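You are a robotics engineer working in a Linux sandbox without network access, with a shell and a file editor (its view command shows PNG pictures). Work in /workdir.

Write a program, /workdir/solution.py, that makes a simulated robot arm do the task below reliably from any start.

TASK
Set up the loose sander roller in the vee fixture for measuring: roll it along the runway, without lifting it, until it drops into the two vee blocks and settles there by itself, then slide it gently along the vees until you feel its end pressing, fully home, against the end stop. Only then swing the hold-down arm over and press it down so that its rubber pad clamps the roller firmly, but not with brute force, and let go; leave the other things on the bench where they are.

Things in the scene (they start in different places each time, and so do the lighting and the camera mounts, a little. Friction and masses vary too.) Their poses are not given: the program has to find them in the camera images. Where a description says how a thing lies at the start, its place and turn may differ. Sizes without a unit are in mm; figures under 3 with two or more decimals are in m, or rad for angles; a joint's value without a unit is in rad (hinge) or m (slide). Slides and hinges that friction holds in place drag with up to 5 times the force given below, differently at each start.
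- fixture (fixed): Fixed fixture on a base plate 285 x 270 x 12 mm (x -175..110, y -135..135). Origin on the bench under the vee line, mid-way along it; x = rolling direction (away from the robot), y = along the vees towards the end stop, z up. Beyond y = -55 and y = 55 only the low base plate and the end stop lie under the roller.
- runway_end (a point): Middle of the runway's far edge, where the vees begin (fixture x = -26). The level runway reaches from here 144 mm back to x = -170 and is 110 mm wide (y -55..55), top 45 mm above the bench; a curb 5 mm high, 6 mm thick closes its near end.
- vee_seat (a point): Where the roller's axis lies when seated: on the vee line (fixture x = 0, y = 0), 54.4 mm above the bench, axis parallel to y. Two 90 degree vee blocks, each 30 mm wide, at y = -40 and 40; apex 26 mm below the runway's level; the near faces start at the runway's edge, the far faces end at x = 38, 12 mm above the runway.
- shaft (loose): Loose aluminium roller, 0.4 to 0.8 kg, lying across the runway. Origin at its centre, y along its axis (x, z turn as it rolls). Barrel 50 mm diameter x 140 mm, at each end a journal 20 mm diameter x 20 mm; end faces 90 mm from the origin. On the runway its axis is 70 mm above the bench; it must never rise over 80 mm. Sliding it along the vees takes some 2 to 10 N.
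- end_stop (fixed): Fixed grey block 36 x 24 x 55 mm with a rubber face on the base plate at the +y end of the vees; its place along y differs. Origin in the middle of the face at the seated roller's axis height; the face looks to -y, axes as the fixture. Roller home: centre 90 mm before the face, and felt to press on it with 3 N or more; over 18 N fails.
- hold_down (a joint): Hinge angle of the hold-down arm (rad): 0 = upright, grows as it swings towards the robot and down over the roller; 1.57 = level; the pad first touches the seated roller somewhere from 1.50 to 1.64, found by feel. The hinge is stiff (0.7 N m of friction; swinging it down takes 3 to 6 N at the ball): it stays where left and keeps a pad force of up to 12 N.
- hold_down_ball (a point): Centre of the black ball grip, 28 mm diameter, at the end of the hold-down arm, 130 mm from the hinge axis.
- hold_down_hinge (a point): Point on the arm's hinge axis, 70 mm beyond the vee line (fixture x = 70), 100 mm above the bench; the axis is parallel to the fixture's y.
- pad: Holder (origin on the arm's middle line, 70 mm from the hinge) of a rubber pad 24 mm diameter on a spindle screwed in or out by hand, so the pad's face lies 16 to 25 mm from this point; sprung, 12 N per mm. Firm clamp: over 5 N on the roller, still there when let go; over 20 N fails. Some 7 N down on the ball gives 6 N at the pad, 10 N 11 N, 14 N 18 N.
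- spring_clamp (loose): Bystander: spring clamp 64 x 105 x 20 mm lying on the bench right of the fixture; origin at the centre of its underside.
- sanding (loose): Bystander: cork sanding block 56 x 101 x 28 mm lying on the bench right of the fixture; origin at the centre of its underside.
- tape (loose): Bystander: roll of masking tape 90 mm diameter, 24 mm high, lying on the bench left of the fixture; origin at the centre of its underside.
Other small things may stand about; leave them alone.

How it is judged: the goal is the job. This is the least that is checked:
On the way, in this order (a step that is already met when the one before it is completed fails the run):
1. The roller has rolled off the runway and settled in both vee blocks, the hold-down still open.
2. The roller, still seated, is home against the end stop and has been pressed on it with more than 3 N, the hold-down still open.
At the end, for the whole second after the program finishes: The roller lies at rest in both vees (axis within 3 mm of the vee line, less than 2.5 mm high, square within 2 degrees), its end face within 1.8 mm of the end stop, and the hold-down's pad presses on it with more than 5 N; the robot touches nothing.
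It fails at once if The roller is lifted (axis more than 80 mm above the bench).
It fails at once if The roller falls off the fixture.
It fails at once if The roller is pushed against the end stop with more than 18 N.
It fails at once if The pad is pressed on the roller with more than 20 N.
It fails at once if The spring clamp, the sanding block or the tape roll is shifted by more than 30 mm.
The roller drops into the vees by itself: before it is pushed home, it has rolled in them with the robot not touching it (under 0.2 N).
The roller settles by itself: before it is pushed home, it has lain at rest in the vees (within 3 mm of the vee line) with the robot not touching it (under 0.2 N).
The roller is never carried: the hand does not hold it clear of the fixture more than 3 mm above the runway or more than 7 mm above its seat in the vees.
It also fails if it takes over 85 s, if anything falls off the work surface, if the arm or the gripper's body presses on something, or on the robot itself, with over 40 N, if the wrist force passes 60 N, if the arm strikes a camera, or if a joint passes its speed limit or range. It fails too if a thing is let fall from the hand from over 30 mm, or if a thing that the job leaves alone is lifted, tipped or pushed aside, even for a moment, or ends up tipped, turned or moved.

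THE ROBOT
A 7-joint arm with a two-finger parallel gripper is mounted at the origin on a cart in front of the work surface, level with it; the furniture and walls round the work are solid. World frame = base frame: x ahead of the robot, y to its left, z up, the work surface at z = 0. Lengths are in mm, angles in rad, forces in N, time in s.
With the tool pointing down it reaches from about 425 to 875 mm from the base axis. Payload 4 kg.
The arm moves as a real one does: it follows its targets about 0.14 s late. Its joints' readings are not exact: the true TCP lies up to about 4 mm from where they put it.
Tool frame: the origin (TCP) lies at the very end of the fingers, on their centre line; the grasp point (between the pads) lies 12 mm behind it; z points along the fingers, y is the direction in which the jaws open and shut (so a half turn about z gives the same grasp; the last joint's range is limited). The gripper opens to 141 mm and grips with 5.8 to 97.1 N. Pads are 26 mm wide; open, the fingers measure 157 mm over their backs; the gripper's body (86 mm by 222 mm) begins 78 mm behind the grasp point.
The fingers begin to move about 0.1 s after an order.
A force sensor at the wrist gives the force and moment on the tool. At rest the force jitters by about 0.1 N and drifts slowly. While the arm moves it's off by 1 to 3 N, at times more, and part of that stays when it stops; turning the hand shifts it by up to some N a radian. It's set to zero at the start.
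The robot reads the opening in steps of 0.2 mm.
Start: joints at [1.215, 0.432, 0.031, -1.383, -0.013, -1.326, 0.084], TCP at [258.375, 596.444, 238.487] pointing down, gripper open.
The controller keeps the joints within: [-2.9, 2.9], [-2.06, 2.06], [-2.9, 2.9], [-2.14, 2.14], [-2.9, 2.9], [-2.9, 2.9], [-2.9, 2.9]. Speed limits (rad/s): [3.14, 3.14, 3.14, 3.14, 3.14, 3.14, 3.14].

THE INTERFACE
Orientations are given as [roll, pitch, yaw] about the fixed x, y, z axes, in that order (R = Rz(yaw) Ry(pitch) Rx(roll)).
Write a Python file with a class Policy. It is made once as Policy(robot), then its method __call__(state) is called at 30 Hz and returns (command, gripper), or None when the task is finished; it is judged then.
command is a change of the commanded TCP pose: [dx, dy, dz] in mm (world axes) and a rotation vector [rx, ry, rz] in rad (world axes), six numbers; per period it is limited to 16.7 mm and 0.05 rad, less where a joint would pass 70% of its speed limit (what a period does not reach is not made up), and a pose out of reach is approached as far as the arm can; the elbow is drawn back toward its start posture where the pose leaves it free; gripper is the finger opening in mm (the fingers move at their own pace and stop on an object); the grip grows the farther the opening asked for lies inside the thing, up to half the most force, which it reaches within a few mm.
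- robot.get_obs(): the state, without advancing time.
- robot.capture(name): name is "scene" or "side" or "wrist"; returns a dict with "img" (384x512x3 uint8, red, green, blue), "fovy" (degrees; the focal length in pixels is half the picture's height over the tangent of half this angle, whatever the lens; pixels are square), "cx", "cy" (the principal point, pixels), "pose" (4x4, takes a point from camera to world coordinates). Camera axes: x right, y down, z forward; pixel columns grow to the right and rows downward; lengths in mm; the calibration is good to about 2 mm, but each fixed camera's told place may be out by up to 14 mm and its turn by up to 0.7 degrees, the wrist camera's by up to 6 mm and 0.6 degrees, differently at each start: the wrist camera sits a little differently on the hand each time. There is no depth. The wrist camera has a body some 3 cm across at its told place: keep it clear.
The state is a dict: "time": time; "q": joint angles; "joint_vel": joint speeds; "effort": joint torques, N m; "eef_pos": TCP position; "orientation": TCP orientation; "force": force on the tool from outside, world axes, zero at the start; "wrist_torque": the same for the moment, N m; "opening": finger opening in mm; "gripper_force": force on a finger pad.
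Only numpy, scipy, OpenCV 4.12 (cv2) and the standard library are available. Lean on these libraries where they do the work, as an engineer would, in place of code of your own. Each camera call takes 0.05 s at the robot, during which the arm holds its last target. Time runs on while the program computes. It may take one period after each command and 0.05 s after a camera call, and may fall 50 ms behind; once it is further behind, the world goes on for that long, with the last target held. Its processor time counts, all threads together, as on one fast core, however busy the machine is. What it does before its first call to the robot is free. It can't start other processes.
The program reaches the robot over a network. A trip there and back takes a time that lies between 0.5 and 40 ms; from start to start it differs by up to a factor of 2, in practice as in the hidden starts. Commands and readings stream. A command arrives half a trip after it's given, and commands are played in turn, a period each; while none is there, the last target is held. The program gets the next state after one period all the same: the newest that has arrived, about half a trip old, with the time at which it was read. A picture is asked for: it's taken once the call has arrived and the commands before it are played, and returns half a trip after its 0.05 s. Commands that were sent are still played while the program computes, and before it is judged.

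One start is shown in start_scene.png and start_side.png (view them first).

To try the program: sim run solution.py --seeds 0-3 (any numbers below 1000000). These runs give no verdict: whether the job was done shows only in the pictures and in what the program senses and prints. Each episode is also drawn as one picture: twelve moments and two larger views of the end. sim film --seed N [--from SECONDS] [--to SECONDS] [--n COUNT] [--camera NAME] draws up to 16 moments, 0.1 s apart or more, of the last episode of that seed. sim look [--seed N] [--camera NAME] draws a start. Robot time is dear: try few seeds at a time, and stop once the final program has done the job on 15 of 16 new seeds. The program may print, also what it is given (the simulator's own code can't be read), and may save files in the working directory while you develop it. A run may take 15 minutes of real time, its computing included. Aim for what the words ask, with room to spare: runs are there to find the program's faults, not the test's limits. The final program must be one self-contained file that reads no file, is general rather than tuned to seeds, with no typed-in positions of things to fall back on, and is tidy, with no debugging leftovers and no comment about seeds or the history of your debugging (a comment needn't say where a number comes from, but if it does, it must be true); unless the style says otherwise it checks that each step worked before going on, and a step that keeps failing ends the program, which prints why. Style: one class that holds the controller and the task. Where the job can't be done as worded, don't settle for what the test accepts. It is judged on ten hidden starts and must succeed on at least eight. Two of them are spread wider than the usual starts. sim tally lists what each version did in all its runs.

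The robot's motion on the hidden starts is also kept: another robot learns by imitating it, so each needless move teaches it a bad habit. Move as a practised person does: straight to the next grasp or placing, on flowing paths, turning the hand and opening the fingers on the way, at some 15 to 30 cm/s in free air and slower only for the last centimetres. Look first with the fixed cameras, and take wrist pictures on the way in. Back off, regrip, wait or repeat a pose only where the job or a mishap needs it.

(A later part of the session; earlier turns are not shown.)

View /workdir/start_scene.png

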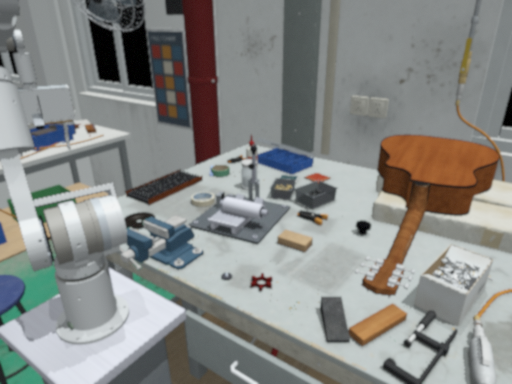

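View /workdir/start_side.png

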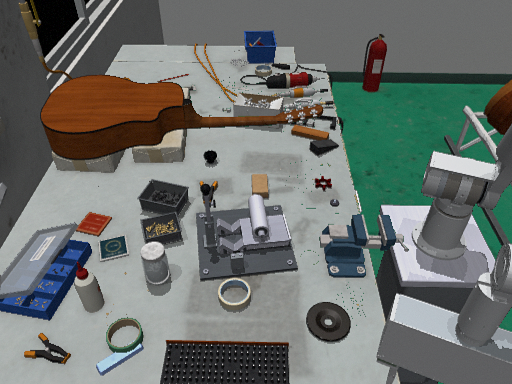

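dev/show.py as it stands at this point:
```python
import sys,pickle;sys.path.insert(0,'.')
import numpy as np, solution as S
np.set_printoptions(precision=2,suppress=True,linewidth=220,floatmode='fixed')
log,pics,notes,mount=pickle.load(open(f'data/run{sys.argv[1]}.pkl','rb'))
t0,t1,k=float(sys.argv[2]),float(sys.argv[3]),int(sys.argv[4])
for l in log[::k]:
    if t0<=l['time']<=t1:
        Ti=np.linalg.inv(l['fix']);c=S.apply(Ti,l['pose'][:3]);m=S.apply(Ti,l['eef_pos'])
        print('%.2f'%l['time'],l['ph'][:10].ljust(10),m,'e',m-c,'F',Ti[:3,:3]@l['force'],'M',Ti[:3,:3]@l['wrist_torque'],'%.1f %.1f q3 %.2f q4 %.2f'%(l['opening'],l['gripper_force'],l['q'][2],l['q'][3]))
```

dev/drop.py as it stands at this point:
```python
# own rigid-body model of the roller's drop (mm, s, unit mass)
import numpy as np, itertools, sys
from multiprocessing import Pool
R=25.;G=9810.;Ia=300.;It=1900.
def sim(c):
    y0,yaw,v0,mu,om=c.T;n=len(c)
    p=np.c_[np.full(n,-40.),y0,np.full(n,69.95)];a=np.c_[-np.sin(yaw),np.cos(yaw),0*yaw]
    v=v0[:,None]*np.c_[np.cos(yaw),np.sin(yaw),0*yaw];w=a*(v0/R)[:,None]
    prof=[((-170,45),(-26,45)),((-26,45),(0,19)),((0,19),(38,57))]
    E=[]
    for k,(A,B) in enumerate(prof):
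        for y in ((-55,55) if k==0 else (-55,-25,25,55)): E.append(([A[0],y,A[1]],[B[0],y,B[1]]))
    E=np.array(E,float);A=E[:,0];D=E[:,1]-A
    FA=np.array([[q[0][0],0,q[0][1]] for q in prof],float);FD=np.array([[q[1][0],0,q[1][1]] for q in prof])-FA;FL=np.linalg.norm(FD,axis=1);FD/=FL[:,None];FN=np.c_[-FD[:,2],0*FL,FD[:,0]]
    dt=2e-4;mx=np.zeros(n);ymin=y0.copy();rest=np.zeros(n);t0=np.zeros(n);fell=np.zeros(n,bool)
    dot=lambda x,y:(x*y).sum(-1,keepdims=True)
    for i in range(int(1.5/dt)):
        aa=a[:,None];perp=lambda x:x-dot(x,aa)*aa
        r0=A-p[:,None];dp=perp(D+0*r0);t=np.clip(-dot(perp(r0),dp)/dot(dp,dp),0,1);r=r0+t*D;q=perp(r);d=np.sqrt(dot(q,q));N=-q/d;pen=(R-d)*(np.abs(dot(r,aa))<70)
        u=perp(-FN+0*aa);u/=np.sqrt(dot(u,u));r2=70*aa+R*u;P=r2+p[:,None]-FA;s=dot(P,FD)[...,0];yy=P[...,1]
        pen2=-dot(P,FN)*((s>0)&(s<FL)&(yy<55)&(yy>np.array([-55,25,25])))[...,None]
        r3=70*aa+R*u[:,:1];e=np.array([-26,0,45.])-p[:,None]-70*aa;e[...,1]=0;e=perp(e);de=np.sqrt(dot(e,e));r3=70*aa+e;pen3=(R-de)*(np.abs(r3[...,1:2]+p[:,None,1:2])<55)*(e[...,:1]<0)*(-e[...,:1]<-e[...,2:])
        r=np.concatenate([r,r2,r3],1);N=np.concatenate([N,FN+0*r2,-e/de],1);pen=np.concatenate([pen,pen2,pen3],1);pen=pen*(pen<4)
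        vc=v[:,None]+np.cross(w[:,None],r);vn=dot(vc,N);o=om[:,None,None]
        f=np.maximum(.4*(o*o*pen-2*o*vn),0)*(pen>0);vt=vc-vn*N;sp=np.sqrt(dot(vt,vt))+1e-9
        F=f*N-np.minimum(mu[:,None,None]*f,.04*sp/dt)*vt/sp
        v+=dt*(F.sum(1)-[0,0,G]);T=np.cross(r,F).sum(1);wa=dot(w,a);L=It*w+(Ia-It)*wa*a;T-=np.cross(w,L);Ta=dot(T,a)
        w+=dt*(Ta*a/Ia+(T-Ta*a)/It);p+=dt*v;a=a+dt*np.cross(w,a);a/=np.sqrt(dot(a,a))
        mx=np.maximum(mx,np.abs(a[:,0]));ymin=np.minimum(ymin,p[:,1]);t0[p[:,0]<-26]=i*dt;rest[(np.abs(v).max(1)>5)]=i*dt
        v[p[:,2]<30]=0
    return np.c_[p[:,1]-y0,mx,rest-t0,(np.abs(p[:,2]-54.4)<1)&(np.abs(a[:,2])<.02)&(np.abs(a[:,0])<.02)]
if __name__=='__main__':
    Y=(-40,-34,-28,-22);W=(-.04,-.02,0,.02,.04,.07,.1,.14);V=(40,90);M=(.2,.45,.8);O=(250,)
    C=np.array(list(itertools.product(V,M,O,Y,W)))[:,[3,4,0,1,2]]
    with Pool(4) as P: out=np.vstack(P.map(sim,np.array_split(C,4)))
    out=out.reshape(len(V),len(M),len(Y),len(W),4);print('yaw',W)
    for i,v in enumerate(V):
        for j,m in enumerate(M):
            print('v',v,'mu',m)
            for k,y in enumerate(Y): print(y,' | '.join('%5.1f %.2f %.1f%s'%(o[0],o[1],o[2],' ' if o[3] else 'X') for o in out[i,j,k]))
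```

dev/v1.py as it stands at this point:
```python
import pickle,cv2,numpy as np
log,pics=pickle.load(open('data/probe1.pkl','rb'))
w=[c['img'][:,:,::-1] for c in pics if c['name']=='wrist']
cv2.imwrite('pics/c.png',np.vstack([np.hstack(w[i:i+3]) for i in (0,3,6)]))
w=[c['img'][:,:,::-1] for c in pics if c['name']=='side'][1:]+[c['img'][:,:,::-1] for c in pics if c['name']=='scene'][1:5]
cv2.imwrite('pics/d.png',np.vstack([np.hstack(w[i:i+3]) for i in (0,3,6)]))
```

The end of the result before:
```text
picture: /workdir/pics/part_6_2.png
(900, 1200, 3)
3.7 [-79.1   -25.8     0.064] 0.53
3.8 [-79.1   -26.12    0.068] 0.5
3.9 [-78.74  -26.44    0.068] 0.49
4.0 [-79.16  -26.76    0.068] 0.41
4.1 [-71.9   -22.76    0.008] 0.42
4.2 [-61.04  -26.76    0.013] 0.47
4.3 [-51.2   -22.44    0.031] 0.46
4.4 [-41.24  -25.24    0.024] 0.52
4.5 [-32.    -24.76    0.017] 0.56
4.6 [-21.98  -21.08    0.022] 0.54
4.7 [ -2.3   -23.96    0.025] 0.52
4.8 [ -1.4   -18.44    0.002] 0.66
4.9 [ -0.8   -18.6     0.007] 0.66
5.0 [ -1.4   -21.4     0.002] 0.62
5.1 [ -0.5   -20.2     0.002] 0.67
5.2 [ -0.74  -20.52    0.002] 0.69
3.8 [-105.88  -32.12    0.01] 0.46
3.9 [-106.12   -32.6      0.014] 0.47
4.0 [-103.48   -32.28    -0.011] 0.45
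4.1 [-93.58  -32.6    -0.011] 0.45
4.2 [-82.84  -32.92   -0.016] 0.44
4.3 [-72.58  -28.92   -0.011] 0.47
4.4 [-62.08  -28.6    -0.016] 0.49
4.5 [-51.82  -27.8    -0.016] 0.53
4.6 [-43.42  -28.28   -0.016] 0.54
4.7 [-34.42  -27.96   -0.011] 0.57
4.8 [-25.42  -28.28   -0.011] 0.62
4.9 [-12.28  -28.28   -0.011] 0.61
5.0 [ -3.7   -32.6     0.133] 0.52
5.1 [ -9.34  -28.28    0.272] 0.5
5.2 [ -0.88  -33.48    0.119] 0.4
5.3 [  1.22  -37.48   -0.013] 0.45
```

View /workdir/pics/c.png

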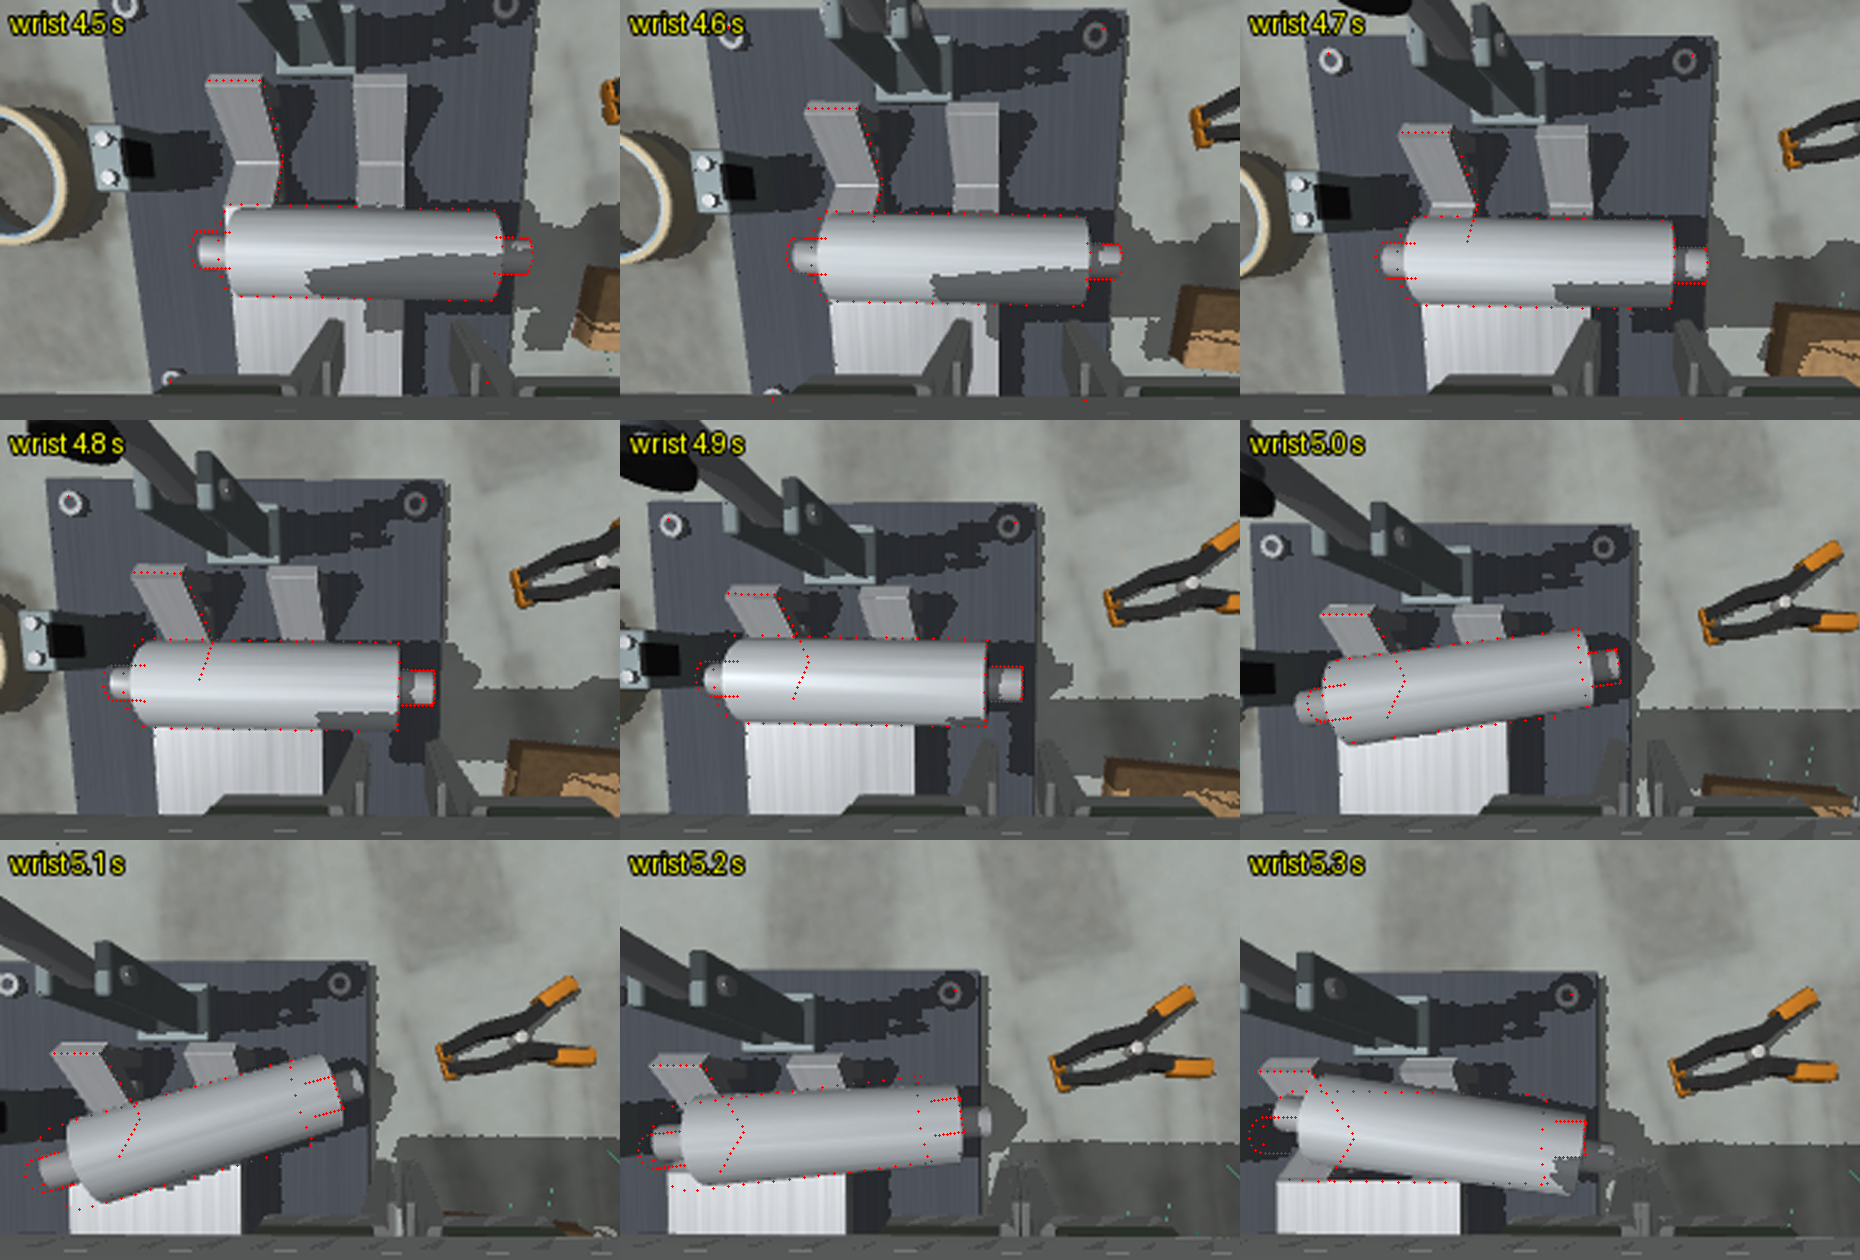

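```bash
cd /workdir; python3 - <<'E'
s=open('dev/drop.py').read()
s=s.replace("y0,yaw,v0,mu,om=c.T;n=len(c)","y0,yaw,v0,mu,ze=c.T;n=len(c);om=400+0*ze").replace("-2*o*vn","-2*ze[:,None,None]*o*vn").replace("dt=2e-4","dt=1.5e-4")
s=s[:s.index("if __name__")]+'''if __name__=='__main__':
    Y=(-38,-31,-24,-12);W=(-.03,-.012,0,.015,.03,.05,.08,.12);M=(.2,.5,1.0);O=(.6,.35,.2)
    C=np.array(list(itertools.product((90,),M,O,Y,W)))[:,[3,4,0,1,2]]
    with Pool(4) as P: out=np.vstack(P.map(sim,np.array_split(C,4)))
    out=out.reshape(len(M),len(O),len(Y),len(W),4);print('yaw',W)
    for i,v in enumerate(M):
        for j,m in enumerate(O):
            print('mu',v,'zeta',m)
            for k,y in enumerate(Y): print(y,' | '.join('%5.1f %.2f %.1f%s'%(o[0],o[1],o[2],' ' if o[3] else 'X') for o in out[i,j,k]))
'''
open('dev/drop2.py','w').write(s)
E
OMP_NUM_THREADS=1 python3 dev/drop2.py
```

View /workdir/pics/part_6_2.png

```text
yaw (-0.03, -0.012, 0, 0.015, 0.03, 0.05, 0.08, 0.12)
mu 0.2 zeta 0.6
-38  -2.7 0.08 0.3  |  -2.9 0.09 0.3  |  -1.0 0.04 0.3  |   1.1 0.01 0.2  |   1.7 0.03 0.3  |   1.8 0.05 0.3  |   1.3 0.08 0.2  |   0.7 0.12 0.2 
-31  -1.8 0.04 0.2  |  -1.8 0.05 0.3  |  -0.6 0.01 0.2  |   1.5 0.01 0.2  |   2.1 0.03 0.2  |   2.0 0.05 0.2  |   1.6 0.08 0.2  |   1.0 0.12 0.2 
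-24  -1.7 0.03 0.2  |  -1.5 0.02 0.2  |  -0.5 0.00 0.2  |   1.6 0.01 0.2  |   2.2 0.03 0.2  |   1.8 0.05 0.2  |   1.6 0.08 0.2  |   1.2 0.12 0.2 
-12  -1.2 0.03 0.2  |  -1.3 0.01 0.2  |  -0.2 0.00 0.2  |   1.6 0.02 0.2  |   1.8 0.03 0.2  |   1.4 0.05 0.2  |   1.1 0.08 0.2  |   1.7 0.12 0.2 
mu 0.2 zeta 0.35
-38  -3.6 0.10 0.3  |  -4.0 0.13 0.4  |  -1.6 0.07 0.3  |   1.2 0.03 0.3  |   2.1 0.04 0.3  |   2.4 0.05 0.3  |   1.6 0.08 0.3  |   0.4 0.12 0.3 
-31  -2.2 0.05 0.3  |  -2.3 0.07 0.3  |  -0.9 0.03 0.2  |   1.8 0.03 0.3  |   2.5 0.04 0.3  |   2.7 0.05 0.3  |   2.0 0.08 0.3  |   1.2 0.12 0.2 
-24  -2.3 0.03 0.2  |  -1.9 0.03 0.2  |  -0.2 0.01 0.2  |   2.0 0.03 0.2  |   2.6 0.03 0.3  |   2.4 0.05 0.2  |   2.2 0.08 0.2  |   1.4 0.12 0.2 
-12  -1.1 0.03 0.2  |  -1.8 0.01 0.2  |  -0.4 0.01 0.2  |   2.0 0.02 0.2  |   2.5 0.03 0.2  |   1.6 0.05 0.2  |   1.1 0.08 0.2  |   0.8 0.12 0.2 
mu 0.2 zeta 0.2
-38  -5.2 0.13 0.4  |  -7.1 0.18 0.6  |  -3.3 0.11 0.4  |   1.1 0.06 0.4  |   2.8 0.07 0.4  |   2.8 0.07 0.4  |   1.8 0.08 0.4  |   1.0 0.12 0.3 
-31  -3.4 0.06 0.3  |  -3.7 0.10 0.3  |  -1.8 0.06 0.3  |   1.9 0.06 0.3  |   3.1 0.06 0.3  |   3.3 0.05 0.3  |   2.4 0.08 0.3  |   1.7 0.12 0.3 
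-24  -3.9 0.03 0.3  |  -3.0 0.05 0.3  |  -0.4 0.03 0.3  |   2.5 0.05 0.3  |   3.5 0.05 0.3  |   3.8 0.05 0.3  |   2.8 0.08 0.3  |   1.7 0.12 0.3 
-12  -1.6 0.04 0.3  |  -2.7 0.01 0.3  |  -1.1 0.00 0.3  |   3.0 0.03 0.3  |   4.2 0.03 0.3  |   2.4 0.05 0.3  |   1.3 0.08 0.3  |   0.2 0.12 0.3 
mu 0.5 zeta 0.6
-38  -1.2 0.03 0.3  |  -0.9 0.01 0.3  |  -0.7 0.01 0.3  |   2.1 0.01 0.2  |   3.2 0.03 0.2  |   4.3 0.05 0.3  |   5.0 0.08 0.2  |   5.3 0.12 0.2 
-31  -1.2 0.03 0.3  |  -0.8 0.01 0.3  |  -0.7 0.01 0.2  |   2.1 0.01 0.2  |   3.7 0.03 0.2  |   4.7 0.05 0.2  |   5.4 0.08 0.2  |   5.8 0.12 0.2 
-24  -1.6 0.03 0.3  |  -1.0 0.02 0.3  |  -0.3 0.01 0.2  |   2.2 0.01 0.2  |   4.2 0.03 0.2  |   4.2 0.05 0.2  |   4.7 0.08 0.2  |   5.3 0.12 0.2 
-12  -1.4 0.03 0.2  |  -1.1 0.02 0.2  |  -0.1 0.00 0.2  |   2.0 0.01 0.2  |   3.3 0.03 0.2  |   2.7 0.05 0.2  |   3.1 0.08 0.2  |   4.7 0.12 0.2 
mu 0.5 zeta 0.35
-38  -1.3 0.03 0.4  |  -1.5 0.04 0.4  |  -1.0 0.04 0.3  |   1.3 0.03 0.3  |   3.1 0.03 0.3  |   4.2 0.05 0.3  |   5.4 0.08 0.3  |   5.0 0.12 0.3 
-31  -1.5 0.03 0.3  |  -1.4 0.02 0.3  |  -0.8 0.02 0.2  |   2.4 0.03 0.3  |   3.8 0.03 0.3  |   5.0 0.05 0.3  |   5.5 0.08 0.3  |   6.6 0.12 0.2 
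-24  -1.8 0.03 0.3  |  -1.5 0.01 0.3  |  -0.3 0.01 0.3  |   2.5 0.03 0.2  |   4.3 0.03 0.3  |   4.9 0.05 0.2  |   5.9 0.08 0.2  |   6.2 0.12 0.2 
-12  -2.0 0.03 0.3  |  -1.4 0.01 0.2  |  -0.5 0.00 0.2  |   2.7 0.02 0.2  |   4.3 0.03 0.2  |   3.8 0.05 0.2  |   4.1 0.08 0.2  |   4.6 0.12 0.2 
mu 0.5 zeta 0.2
-38  -2.5 0.06 0.4  |  -2.4 0.09 0.5  |  -1.5 0.09 0.4  |   0.4 0.05 0.3  |   2.8 0.06 0.3  |   4.2 0.06 0.4  |   5.4 0.08 0.3  |   5.8 0.12 0.3 
-31  -2.0 0.04 0.3  |  -1.5 0.07 0.3  |  -0.8 0.06 0.3  |   1.5 0.05 0.3  |   4.2 0.06 0.3  |   5.0 0.05 0.3  |   5.5 0.08 0.3  |   7.1 0.12 0.3 
-24  -2.1 0.03 0.3  |  -1.7 0.04 0.3  |   0.0 0.03 0.3  |   1.7 0.04 0.3  |   4.4 0.05 0.3  |   5.4 0.05 0.3  |   7.1 0.08 0.3  |   7.2 0.12 0.3 
-12  -1.8 0.05 0.3  |  -1.3 0.03 0.3  |  -0.8 0.00 0.3  |   2.1 0.04 0.3  |   4.4 0.03 0.3  |   4.6 0.05 0.3  |   5.2 0.08 0.3  |   5.2 0.12 0.3 
mu 1.0 zeta 0.6
-38  -2.1 0.03 0.4  |  -1.4 0.02 0.4  |  -1.0 0.03 0.3  |   1.1 0.02 0.2  |   2.0 0.03 0.3  |   2.9 0.05 0.3  |   4.1 0.08 0.3  |   4.9 0.12 0.2 
-31  -1.7 0.03 0.3  |  -1.0 0.01 0.3  |  -0.6 0.01 0.2  |   1.1 0.02 0.2  |   2.3 0.03 0.3  |   3.4 0.05 0.2  |   4.5 0.08 0.3  |   5.5 0.12 0.3 
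-24  -1.3 0.04 0.3  |  -0.7 0.02 0.3  |  -0.4 0.00 0.2  |   1.1 0.02 0.2  |   2.6 0.03 0.2  |   3.2 0.05 0.3  |   4.0 0.08 0.3  |   5.1 0.12 0.3 
-12  -1.0 0.03 0.3  |  -0.8 0.01 0.3  |  -0.1 0.00 0.2  |   1.6 0.01 0.3  |   2.5 0.03 0.3  |   2.5 0.05 0.3  |   3.4 0.08 0.3  |   5.1 0.12 0.3 
mu 1.0 zeta 0.35
-38  -2.1 0.04 0.4  |  -2.3 0.06 0.4  |  -1.8 0.05 0.3  |   1.1 0.03 0.3  |   2.0 0.05 0.3  |   3.4 0.05 0.3  |   4.3 0.08 0.3  |   4.8 0.12 0.3 
-31  -2.3 0.03 0.3  |  -1.9 0.04 0.3  |  -1.0 0.03 0.3  |   1.2 0.04 0.3  |   2.7 0.04 0.3  |   4.1 0.05 0.3  |   5.1 0.08 0.3  |   6.0 0.12 0.3 
-24  -2.0 0.03 0.3  |  -1.7 0.02 0.3  |  -0.6 0.01 0.3  |   1.6 0.04 0.3  |   3.4 0.03 0.3  |   4.4 0.05 0.2  |   5.5 0.08 0.3  |   6.2 0.12 0.2 
-12  -1.9 0.04 0.4  |  -1.7 0.01 0.2  |  -0.4 0.01 0.2  |   2.2 0.03 0.3  |   3.5 0.03 0.3  |   3.3 0.05 0.3  |   3.9 0.08 0.3  |   4.8 0.12 0.3 
mu 1.0 zeta 0.2
-38  -3.0 0.06 0.5  |  -4.8 0.13 0.4  |  -2.0 0.11 0.4  |   0.3 0.05 0.4  |   2.1 0.07 0.4  |   3.6 0.07 0.4  |   4.8 0.08 0.3  |   5.2 0.12 0.3 
-31  -1.9 0.04 0.4  |  -3.6 0.10 0.3  |  -0.8 0.06 0.3  |   1.2 0.05 0.3  |   3.2 0.07 0.4  |   3.5 0.06 0.3  |   5.3 0.08 0.3  |   6.5 0.12 0.3 
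-24  -2.9 0.03 0.3  |  -2.0 0.07 0.3  |  -0.4 0.03 0.3  |   2.0 0.05 0.3  |   3.7 0.06 0.3  |   4.1 0.05 0.3  |   6.7 0.08 0.3  |   6.9 0.12 0.3 
-12  -2.4 0.05 0.3  |  -1.3 0.03 0.3  |  -0.8 0.00 0.3  |   2.3 0.04 0.3  |   4.0 0.03 0.3  |   4.6 0.05 0.3  |   4.8 0.08 0.3  |   5.6 0.12 0.2
```

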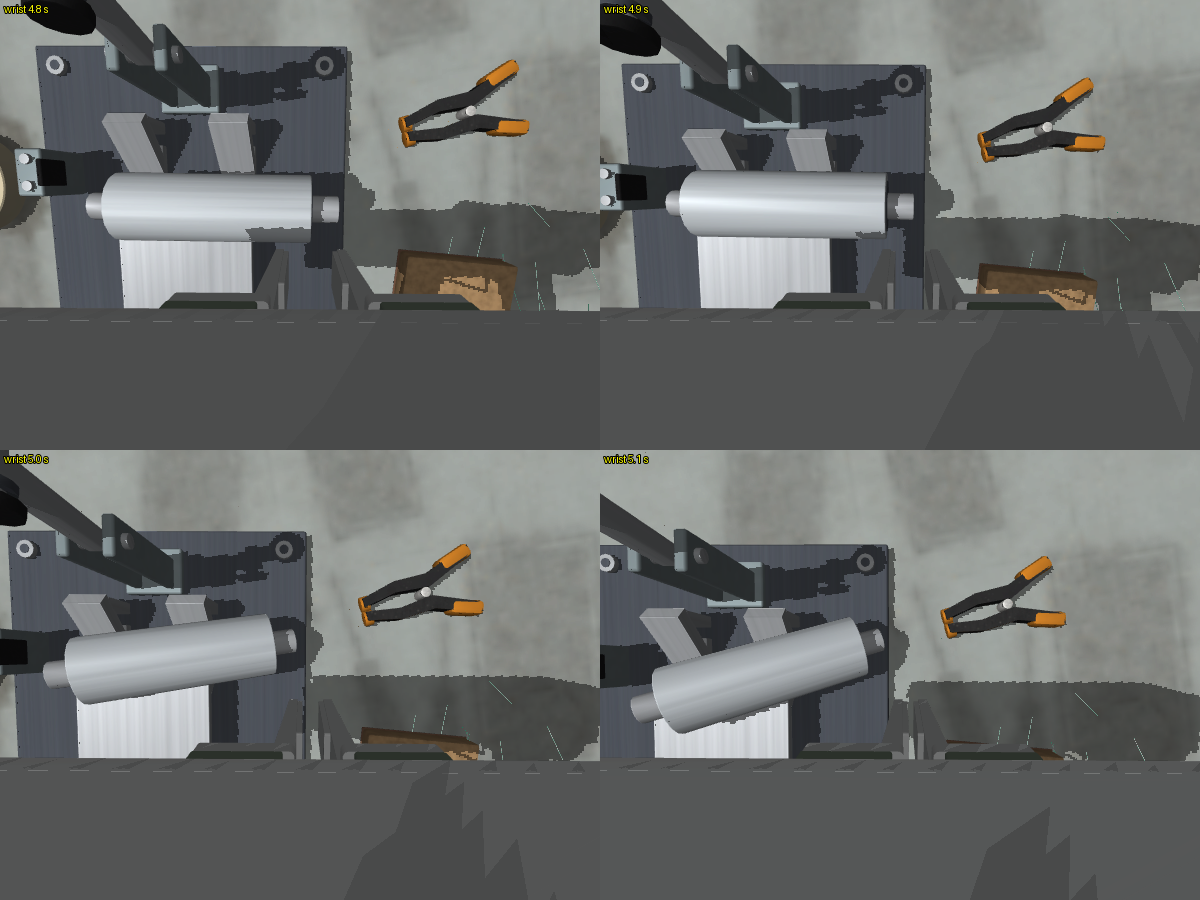

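```bash
cd /workdir; cat > dev/shape.py <<'E'
import sys,pickle;sys.path.insert(0,'.')
import numpy as np, solution as S, cv2
from scipy.optimize import minimize
from scipy.spatial.transform import Rotation as Rot
np.set_printoptions(precision=3,suppress=True,linewidth=220)
def view(c,mount,fix):
    class R:
        def capture(r,n): return c
    p=S.Policy(R());p.mount=mount;return p.look(c['name'],fix)
ims=[]
for s in (0,1,2):
    log,pics,notes,mount=pickle.load(open(f'data/run{s}.pkl','rb'));fix=log[-1]['fix']
    print([round(l['orientation'][2]-l['pose'][3],3) for l in log if 3.5<l['time']<4.3][::2])
    for c in pics[3:5 if s==2 else 4]:
        v=view(c,mount,fix);r,sc=S.search(lambda g:S.edge_score(v,S.roller_outlines(v,g)),(0,-30,0),(6,20,.06),(1,1,.02));print(s,r,sc)
        o=S.roller_outlines(v,r[None])[0];print(S.edge_score(v,o[:,None]))
        for k in (2,5,8,11):
            d=np.arange(-5,5.1,.25);e=S.edge_score(v,o[None,k:k+1]+d[:,None,None,None]*[0,1,0]);print(k,d[e.argmax()],e.max().round(2),end=';')
        print()
        im=cv2.resize(c['img'][60:270,:400,::-1],None,fx=2.5,fy=2.5,interpolation=cv2.INTER_CUBIC)
        for p in S.project(v,o).reshape(-1,2): cv2.circle(im,tuple(np.int32((p-[0,60]+.5)*2.5)),1,(0,0,255),-1)
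        ims.append(im)
cv2.imwrite('pics/c.png',np.vstack([np.hstack(ims[:2]),np.hstack(ims[2:])]))
E
python3 dev/shape.py;  python3 dev/show.py 1 5.4 16.5 4
```

View /workdir/pics/c.png

```text
[np.float64(-0.001), np.float64(-0.003), np.float64(-0.003), np.float64(-0.003), np.float64(-0.003), np.float64(-0.002), np.float64(-0.002), np.float64(-0.001), np.float64(-0.002), np.float64(0.002), np.float64(0.004), np.float64(0.005)]
0 [ -0.4   -19.56    0.005] 0.5693419
[0.505 0.582 0.612 0.587 0.522 0.599 0.107 0.2   0.685 0.883 0.858 0.693]
2 1.5 0.75;5 -1.25 0.71;8 1.75 0.85;11 -0.75 0.76;
[np.float64(-0.002), np.float64(-0.002), np.float64(-0.001), np.float64(-0.001), np.float64(-0.001), np.float64(0.0), np.float64(0.002), np.float64(0.003), np.float64(0.003), np.float64(0.006), np.float64(0.009), np.float64(0.007)]
1 [ -0.4   -18.76    0.005] 0.52939016
[0.653 0.526 0.627 0.57  0.419 0.597 0.273 0.133 0.798 0.701 0.52  0.536]
2 0.0 0.63;5 -0.75 0.63;8 0.0 0.8;11 -0.25 0.54;
[np.float64(-0.005), np.float64(-0.006), np.float64(-0.006), np.float64(-0.005), np.float64(-0.003), np.float64(-0.003), np.float64(-0.003), np.float64(0.002), np.float64(-0.002), np.float64(-0.002), np.float64(-0.002), np.float64(-0.002)]
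2 [ -0.4   -45.4     0.057] 0.33543766
[0.305 0.177 0.168 0.212 0.278 0.246 0.076 0.555 0.551 0.529 0.422 0.505]
2 5.0 0.24;5 -5.0 0.39;8 -1.75 0.74;11 1.5 0.64;
2 [  3.56  -41.     -0.057] 0.47734
[0.522 0.615 0.375 0.714 0.455 0.156 0.758 0.461 0.167 0.51  0.236 0.757]
2 0.0 0.37;5 3.25 0.32;8 -4.25 0.83;11 -0.5 0.79;
5.50 slide_home [   0.83 -133.48   48.48] e [  0.83 -10.05   4.08] F [-0.16 -0.42 -0.30] M [-0.01  0.23 -0.01] 0.5 0.0 q3 -0.16 q4 -1.77
5.63 slide_home [   2.35 -123.21   45.36] e [ 2.35 -3.87  0.96] F [-0.06  0.54  0.01] M [-0.01  0.27 -0.01] 0.5 0.0 q3 -0.16 q4 -1.78
5.77 slide_home [   1.37 -118.80   42.93] e [ 1.37 -3.46 -1.47] F [-0.42 -0.44  0.29] M [-0.15  0.16 -0.05] 0.5 0.5 q3 -0.16 q4 -1.78
5.90 slide_home [  -1.21 -118.99   42.30] e [-1.21 -7.65 -2.10] F [-1.13  0.62 -0.33] M [0.01 0.31 0.00] 0.5 0.0 q3 -0.15 q4 -1.79
6.03 slide_home [  -1.50 -115.97   42.96] e [-1.50 -8.63 -1.22] F [-0.86 -2.39 -1.15] M [-0.41  0.39 -0.09] 0.5 0.9 q3 -0.15 q4 -1.80
6.17 slide_home [  -1.14 -110.57   43.44] e [-1.14 -7.23 -0.45] F [-1.40 -1.91 -1.57] M [-0.39  0.49 -0.07] 0.5 0.9 q3 -0.14 q4 -1.80
6.30 slide_home [  -0.71 -105.71   43.66] e [-0.71 -4.17 -0.02] F [-1.73 -1.67 -1.52] M [-0.41  0.56 -0.08] 0.5 0.9 q3 -0.14 q4 -1.80
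6.43 slide_home [  -0.40 -102.42   43.71] e [-0.40 -1.95  0.15] F [-1.97 -1.31 -0.24] M [-0.41  0.64 -0.07] 0.5 1.0 q3 -0.14 q4 -1.81
6.57 slide_home [  -0.22 -101.15   43.72] e [-0.22 -1.74  0.16] F [-2.37 -1.90  0.03] M [-0.49  0.67 -0.09] 0.5 1.2 q3 -0.13 q4 -1.81
6.70 slide_home [  0.03 -99.40  43.71] e [ 0.03 -1.06  0.15] F [-3.26 -2.59  0.77] M [-0.49  0.69 -0.10] 0.5 1.2 q3 -0.13 q4 -1.81
6.83 slide_home [  0.22 -98.02  43.70] e [ 0.22 -0.75  0.14] F [-2.68 -1.95  0.27] M [-0.49  0.69 -0.10] 0.5 1.2 q3 -0.13 q4 -1.81
6.97 slide_home [  0.25 -97.24  43.71] e [ 0.25 -1.04  0.15] F [-2.30 -2.13  0.92] M [-0.50  0.65 -0.12] 0.5 1.3 q3 -0.12 q4 -1.82
7.10 slide_home [  0.29 -96.65  43.73] e [ 0.29 -1.51  0.17] F [-1.98 -2.73  0.28] M [-0.55  0.60 -0.13] 0.5 1.4 q3 -0.12 q4 -1.82
7.23 slide_home [  0.25 -96.65  43.76] e [ 0.25 -2.58  0.20] F [-1.57 -4.14 -0.61] M [-0.84  0.53 -0.19] 0.5 2.1 q3 -0.12 q4 -1.82
7.37 slide_home [  0.10 -96.63  43.83] e [ 0.10 -3.59  0.40] F [-0.88 -5.10 -1.35] M [-1.05  0.34 -0.33] 0.5 2.4 q3 -0.11 q4 -1.82
7.50 slide_home [  0.16 -96.64  43.89] e [ 0.16 -4.50  0.97] F [-0.09 -5.04 -2.09] M [-1.08  0.23 -0.26] 0.5 2.4 q3 -0.11 q4 -1.82
7.63 slide_home [  0.12 -96.67  43.84] e [ 0.12 -5.51  1.32] F [-0.16 -4.83 -1.09] M [-1.02  0.23 -0.25] 0.5 2.4 q3 -0.11 q4 -1.82
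7.77 slide_home [  0.16 -96.61  43.77] e [ 0.16 -6.09  1.25] F [-0.96 -6.72  0.47] M [-1.38  0.34 -0.32] 0.5 3.3 q3 -0.11 q4 -1.82
7.90 slide_home [  0.17 -96.60  43.77] e [ 0.17 -6.50  1.25] F [-1.14 -7.36  0.20] M [-1.53  0.39 -0.35] 0.5 3.6 q3 -0.11 q4 -1.83
8.03 slide_home [  0.17 -96.62  43.80] e [ 0.17 -6.92  1.28] F [-1.16 -7.91  0.08] M [-1.62  0.42 -0.36] 0.5 3.9 q3 -0.11 q4 -1.83
8.17 slide_home [  0.15 -96.63  43.79] e [ 0.15 -7.04  1.27] F [-1.20 -8.20 -0.03] M [-1.70  0.45 -0.38] 0.5 4.0 q3 -0.10 q4 -1.83
8.30 take_ball/ [  0.19 -96.63  43.83] e [ 0.19 -6.41  1.31] F [-1.27 -8.31  0.01] M [-1.73  0.45 -0.39] 0.5 4.1 q3 -0.10 q4 -1.83
8.43 take_ball/ [  0.18 -96.64  43.76] e [0.18 1.75 1.24] F [-1.17 -7.20  0.50] M [-1.55  0.42 -0.35] 0.5 3.7 q3 -0.10 q4 -1.83
8.57 take_ball/ [  0.19 -96.65  43.28] e [ 0.31 10.85 -1.21] F [-1.00 -3.46  3.89] M [-0.72  0.11 -0.18] 0.5 2.0 q3 -0.09 q4 -1.83
8.70 take_ball/ [ -0.70 -99.63  43.78] e [  0.17   9.00 -13.18] F [-1.07  0.28 -0.69] M [0.02 0.33 0.00] 0.5 0.0 q3 -0.08 q4 -1.82
8.83 take_ball/ [  -2.17 -104.66   49.73] e [  0.21   3.97 -32.13] F [-0.80 -0.80 -1.46] M [-0.03  0.33 -0.01] 0.5 0.0 q3 -0.08 q4 -1.81
8.97 take_ball/ [  -1.93 -104.99   70.31] e [  1.65  -0.38 -40.65] F [-0.91 -0.36 -1.05] M [ 0.00  0.26 -0.00] 0.5 0.0 q3 -0.08 q4 -1.80
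9.10 take_ball/ [  -3.09 -104.34   98.35] e [  0.12 -13.86 -39.19] F [-1.30 -1.33 -0.33] M [-0.09  0.30 -0.03] 0.9 0.0 q3 -0.08 q4 -1.78
9.23 take_ball/ [ -3.19 -94.48 125.99] e [ -1.77 -26.42 -33.70] F [-0.25 -0.86  0.76] M [-0.08  0.29 -0.01] 5.7 0.0 q3 -0.09 q4 -1.75
9.37 take_ball/ [ -2.29 -76.32 150.01] e [ -3.02 -32.62 -30.51] F [-1.20 -1.22  0.11] M [-0.04  0.26 -0.02] 14.9 0.0 q3 -0.09 q4 -1.72
9.50 take_ball/ [ -0.51 -53.12 171.29] e [ -4.32 -31.91 -28.46] F [-1.06  0.13 -0.79] M [0.00 0.21 0.01] 26.4 0.0 q3 -0.08 q4 -1.69
9.63 take_ball/ [  2.36 -28.56 191.41] e [-12.07 -21.31 -20.27] F [-2.36 -0.16  0.41] M [-0.01  0.24  0.00] 38.5 0.0 q3 -0.07 q4 -1.65
9.85 take_ball/ [ 19.24  -1.62 215.25] e [-13.36  -1.68  -2.69] F [0.70 0.65 1.30] M [ 0.06 -0.00  0.01] 51.2 0.0 q3 -0.05 q4 -1.56
9.98 take_ball/ [ 26.87   1.52 218.71] e [-24.06   0.08  -0.40] F [-1.46  0.39 -0.75] M [-0.02  0.22 -0.00] 52.4 0.0 q3 -0.04 q4 -1.52
10.12 take_ball/ [ 43.74   4.44 221.27] e [-19.24   4.26   3.23] F [-0.36 -0.25  1.09] M [0.02 0.08 0.01] 50.5 0.0 q3 -0.02 q4 -1.45
10.25 take_ball/ [ 59.44   5.46 220.31] e [-5.15  5.46  2.42] F [0.11 0.17 0.58] M [ 0.00  0.02 -0.02] 47.4 0.0 q3 -0.01 q4 -1.38
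10.38 take_ball/ [ 64.61   3.23 219.36] e [0.02 3.23 1.47] F [-0.03  0.09  0.14] M [-0.00 -0.01 -0.00] 46.0 0.0 q3 -0.00 q4 -1.35
10.52 take_ball  [ 64.64   0.83 218.92] e [0.05 0.83 1.04] F [-0.26 -0.05  0.02] M [-0.01  0.02  0.01] 40.4 0.0 q3 0.00 q4 -1.35
10.65 take_ball  [ 64.52   1.15 218.67] e [-0.07  1.15  0.78] F [-0.56 -2.67 -0.28] M [-0.57  0.05 -0.03] 27.1 16.6 q3 0.00 q4 -1.35
10.78 clamp      [ 64.49   1.07 218.64] e [3.78 1.14 0.97] F [-0.41 -0.79  1.06] M [-0.12  0.00 -0.11] 26.7 48.5 q3 0.00 q4 -1.35
10.92 clamp      [ 64.51   1.05 218.52] e [13.84  1.13  1.56] F [-0.09  2.10  8.76] M [ 0.59 -0.02 -0.08] 26.7 48.6 q3 0.01 q4 -1.35
11.05 clamp      [ 61.46   1.05 218.38] e [26.43  1.12  3.84] F [6.99 0.46 6.75] M [ 0.22 -1.77 -0.08] 26.7 48.6 q3 0.01 q4 -1.37
11.18 clamp      [ 49.15   0.97 216.98] e [30.46  1.04  7.52] F [7.98 0.85 6.29] M [ 0.22 -2.16 -0.08] 26.7 48.5 q3 0.00 q4 -1.41
11.32 clamp      [ 33.21   0.93 213.42] e [29.94  0.97 11.27] F [7.06 2.96 7.93] M [ 0.16 -1.86  0.01] 26.7 48.5 q3 -0.00 q4 -1.46
11.45 clamp      [ 17.14   0.87 207.57] e [28.20  0.87 14.57] F [4.91 0.81 9.79] M [ 0.27 -1.44  0.02] 26.7 48.5 q3 -0.01 q4 -1.51
11.58 clamp      [  1.70   0.80 199.56] e [26.01  0.80 17.18] F [ 1.86  2.13 12.18] M [ 0.33 -0.89 -0.00] 26.7 48.5 q3 -0.02 q4 -1.56
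11.72 clamp      [-12.84   0.74 189.35] e [23.37  0.73 19.10] F [ 0.69  0.77 12.30] M [ 0.35 -0.53  0.00] 26.7 48.5 q3 -0.03 q4 -1.61
11.85 clamp      [-25.83   0.73 177.37] e [20.40  0.68 20.96] F [-0.53  1.86 11.89] M [ 0.35 -0.42  0.00] 26.7 48.6 q3 -0.03 q4 -1.65
11.98 clamp      [-37.10   0.71 163.76] e [17.11  0.59 22.58] F [-0.33  0.43  9.98] M [ 0.34 -0.25  0.00] 26.7 48.5 q3 -0.04 q4 -1.70
12.12 clamp      [-46.33   0.70 148.91] e [13.28  0.57 23.66] F [-0.14  2.02  7.92] M [ 0.28 -0.24  0.01] 26.7 48.5 q3 -0.04 q4 -1.74
12.25 clamp      [-52.61   0.69 135.24] e [ 9.74  0.53 22.16] F [-1.36  1.95  9.05] M [ 0.28 -0.10  0.00] 26.7 48.5 q3 -0.04 q4 -1.77
12.38 clamp      [-57.11   0.69 121.79] e [ 6.34  0.54 15.94] F [-0.98  1.18  7.49] M [ 0.26 -0.10 -0.01] 26.7 48.6 q3 -0.05 q4 -1.79
12.52 clamp      [-59.30   0.68 112.55] e [ 4.67  0.52 10.22] F [-1.72  1.68  9.02] M [ 0.23 -0.08  0.00] 26.7 48.5 q3 -0.05 q4 -1.81
12.65 clamp      [-60.17   0.72 107.50] e [3.99 0.56 6.73] F [-1.23  1.62  8.34] M [ 0.25 -0.08  0.01] 26.7 48.6 q3 -0.05 q4 -1.81
12.78 clamp      [-60.50   0.69 105.17] e [3.90 0.53 5.74] F [-1.71  1.41  8.03] M [ 0.25 -0.08 -0.00] 26.7 48.5 q3 -0.05 q4 -1.82
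12.92 clamp      [-60.71   0.74 103.70] e [3.80 0.57 5.60] F [-1.01  1.39  8.21] M [ 0.26 -0.09  0.00] 26.7 48.5 q3 -0.05 q4 -1.82
13.05 clamp      [-60.89   0.72 102.36] e [3.71 0.56 5.59] F [-1.41  1.36  8.25] M [ 0.25 -0.09 -0.01] 26.7 48.6 q3 -0.05 q4 -1.82
13.18 clamp      [-61.04   0.70 101.00] e [3.65 0.54 5.56] F [-1.40  1.45  8.25] M [ 0.25 -0.10  0.00] 26.7 48.5 q3 -0.05 q4 -1.82
13.32 clamp      [-61.14   0.71  99.68] e [3.57 0.54 5.58] F [-0.98  1.72  8.11] M [ 0.25 -0.08  0.01] 26.7 48.5 q3 -0.05 q4 -1.82
13.45 clamp      [-61.27   0.72  98.34] e [3.43 0.56 5.57] F [-1.29  1.06  8.24] M [ 0.26 -0.10  0.01] 26.7 48.5 q3 -0.05 q4 -1.82
13.58 clamp      [-61.39   0.70  96.98] e [3.31 0.54 5.55] F [-1.62  1.26  8.06] M [ 0.26 -0.08  0.02] 26.7 48.6 q3 -0.05 q4 -1.83
13.72 clamp      [-61.47   0.72  95.63] e [3.20 0.56 5.53] F [-1.52  1.37  7.65] M [ 0.24 -0.08  0.02] 26.7 48.5 q3 -0.05 q4 -1.83
13.85 clamp      [-61.58   0.69  94.29] e [3.03 0.53 5.52] F [-0.99  1.60  7.39] M [ 0.25 -0.07  0.00] 26.7 48.6 q3 -0.05 q4 -1.83
13.98 clamp      [-61.62   0.73  92.94] e [2.93 0.57 5.50] F [-1.39  1.57  8.15] M [ 0.25 -0.06  0.02] 26.7 48.5 q3 -0.05 q4 -1.83
14.12 clamp      [-61.70   0.72  91.56] e [2.77 0.56 5.46] F [-1.35  1.26  7.84] M [ 0.25 -0.05  0.01] 26.7 48.5 q3 -0.05 q4 -1.83
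14.25 clamp      [-61.74   0.73  90.19] e [2.63 0.57 5.41] F [-1.54  1.20  8.36] M [0.24 0.00 0.02] 26.7 48.5 q3 -0.05 q4 -1.83
14.38 clamp      [-61.78   0.73  88.80] e [2.53 0.56 5.36] F [-2.23  1.28  8.09] M [0.23 0.03 0.01] 26.7 48.6 q3 -0.05 q4 -1.83
14.52 clamp      [-61.79   0.74  87.44] e [2.50 0.57 5.32] F [-2.19  1.63  7.74] M [0.23 0.04 0.01] 26.7 48.5 q3 -0.05 q4 -1.83
14.65 clamp      [-61.76   0.73  86.10] e [2.43 0.56 5.31] F [-1.84  1.27  7.90] M [0.25 0.04 0.01] 26.7 48.5 q3 -0.05 q4 -1.84
14.78 clamp      [-61.73   0.74  84.84] e [2.32 0.58 5.34] F [-2.28  1.30  9.41] M [0.28 0.14 0.00] 26.7 48.5 q3 -0.05 q4 -1.84
14.92 clamp      [-61.72   0.72  83.92] e [2.40 0.52 5.12] F [-3.46  2.25 12.30] M [0.38 0.36 0.01] 26.7 48.6 q3 -0.05 q4 -1.84
15.05 clamp/hold [-61.73   0.74  83.34] e [2.46 0.53 4.61] F [-4.12  2.18 14.22] M [0.42 0.47 0.01] 26.7 48.5 q3 -0.05 q4 -1.84
15.18 let_go/gli [-61.72   0.73  83.21] e [2.07 0.43 4.08] F [-4.21  1.85 14.73] M [ 0.44  0.49 -0.01] 26.7 48.6 q3 -0.05 q4 -1.84
15.32 let_go/hol [-61.69   0.74  83.21] e [0.03 0.02 2.00] F [-4.07  1.78 14.72] M [0.37 0.48 0.00] 26.7 48.6 q3 -0.05 q4 -1.84
15.45 let_go/hol [-61.71   0.77  83.21] e [0.01 0.04 2.01] F [-3.29  0.68 10.11] M [0.15 0.47 0.00] 26.9 28.8 q3 -0.05 q4 -1.84
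15.58 let_go/gli [-61.62   0.74  81.83] e [0.18 0.02 0.01] F [-0.74 -0.15 -0.13] M [0.00 0.00 0.02] 40.8 0.0 q3 -0.05 q4 -1.84
15.72 let_go/gli [-61.89   0.86  81.50] e [ 1.09  0.13 -9.50] F [-0.77  0.18 -0.14] M [-0.00  0.02  0.00] 52.9 0.0 q3 -0.05 q4 -1.84
15.85 let_go/gli [-63.47   0.70  84.22] e [  2.25  -0.03 -27.99] F [-0.96  0.28 -1.31] M [ 0.02  0.03 -0.00] 54.0 0.0 q3 -0.05 q4 -1.83
15.98 let_go/gli [-65.58  -0.02 101.73] e [  2.88  -0.75 -31.69] F [-0.60 -0.34 -0.35] M [0.00 0.01 0.00] 54.0 0.0 q3 -0.06 q4 -1.82
16.12 let_go/gli [-67.37  -0.51 123.95] e [  2.27  -1.24 -18.64] F [-1.25 -0.54 -0.29] M [-0.00  0.02  0.01] 54.0 0.0 q3 -0.06 q4 -1.81
16.25 let_go/hol [-68.96  -0.24 138.26] e [ 0.77 -0.97 -4.95] F [-0.83  0.59  0.36] M [-0.01  0.03 -0.01] 54.0 0.0 q3 -0.06 q4 -1.80
16.38            [-69.87   0.52 142.06] e [-0.15 -0.20 -1.14] F [-0.55 -0.06  0.10] M [ 0.01  0.03 -0.00] 54.0 0.0 q3 -0.06 q4 -1.79
```

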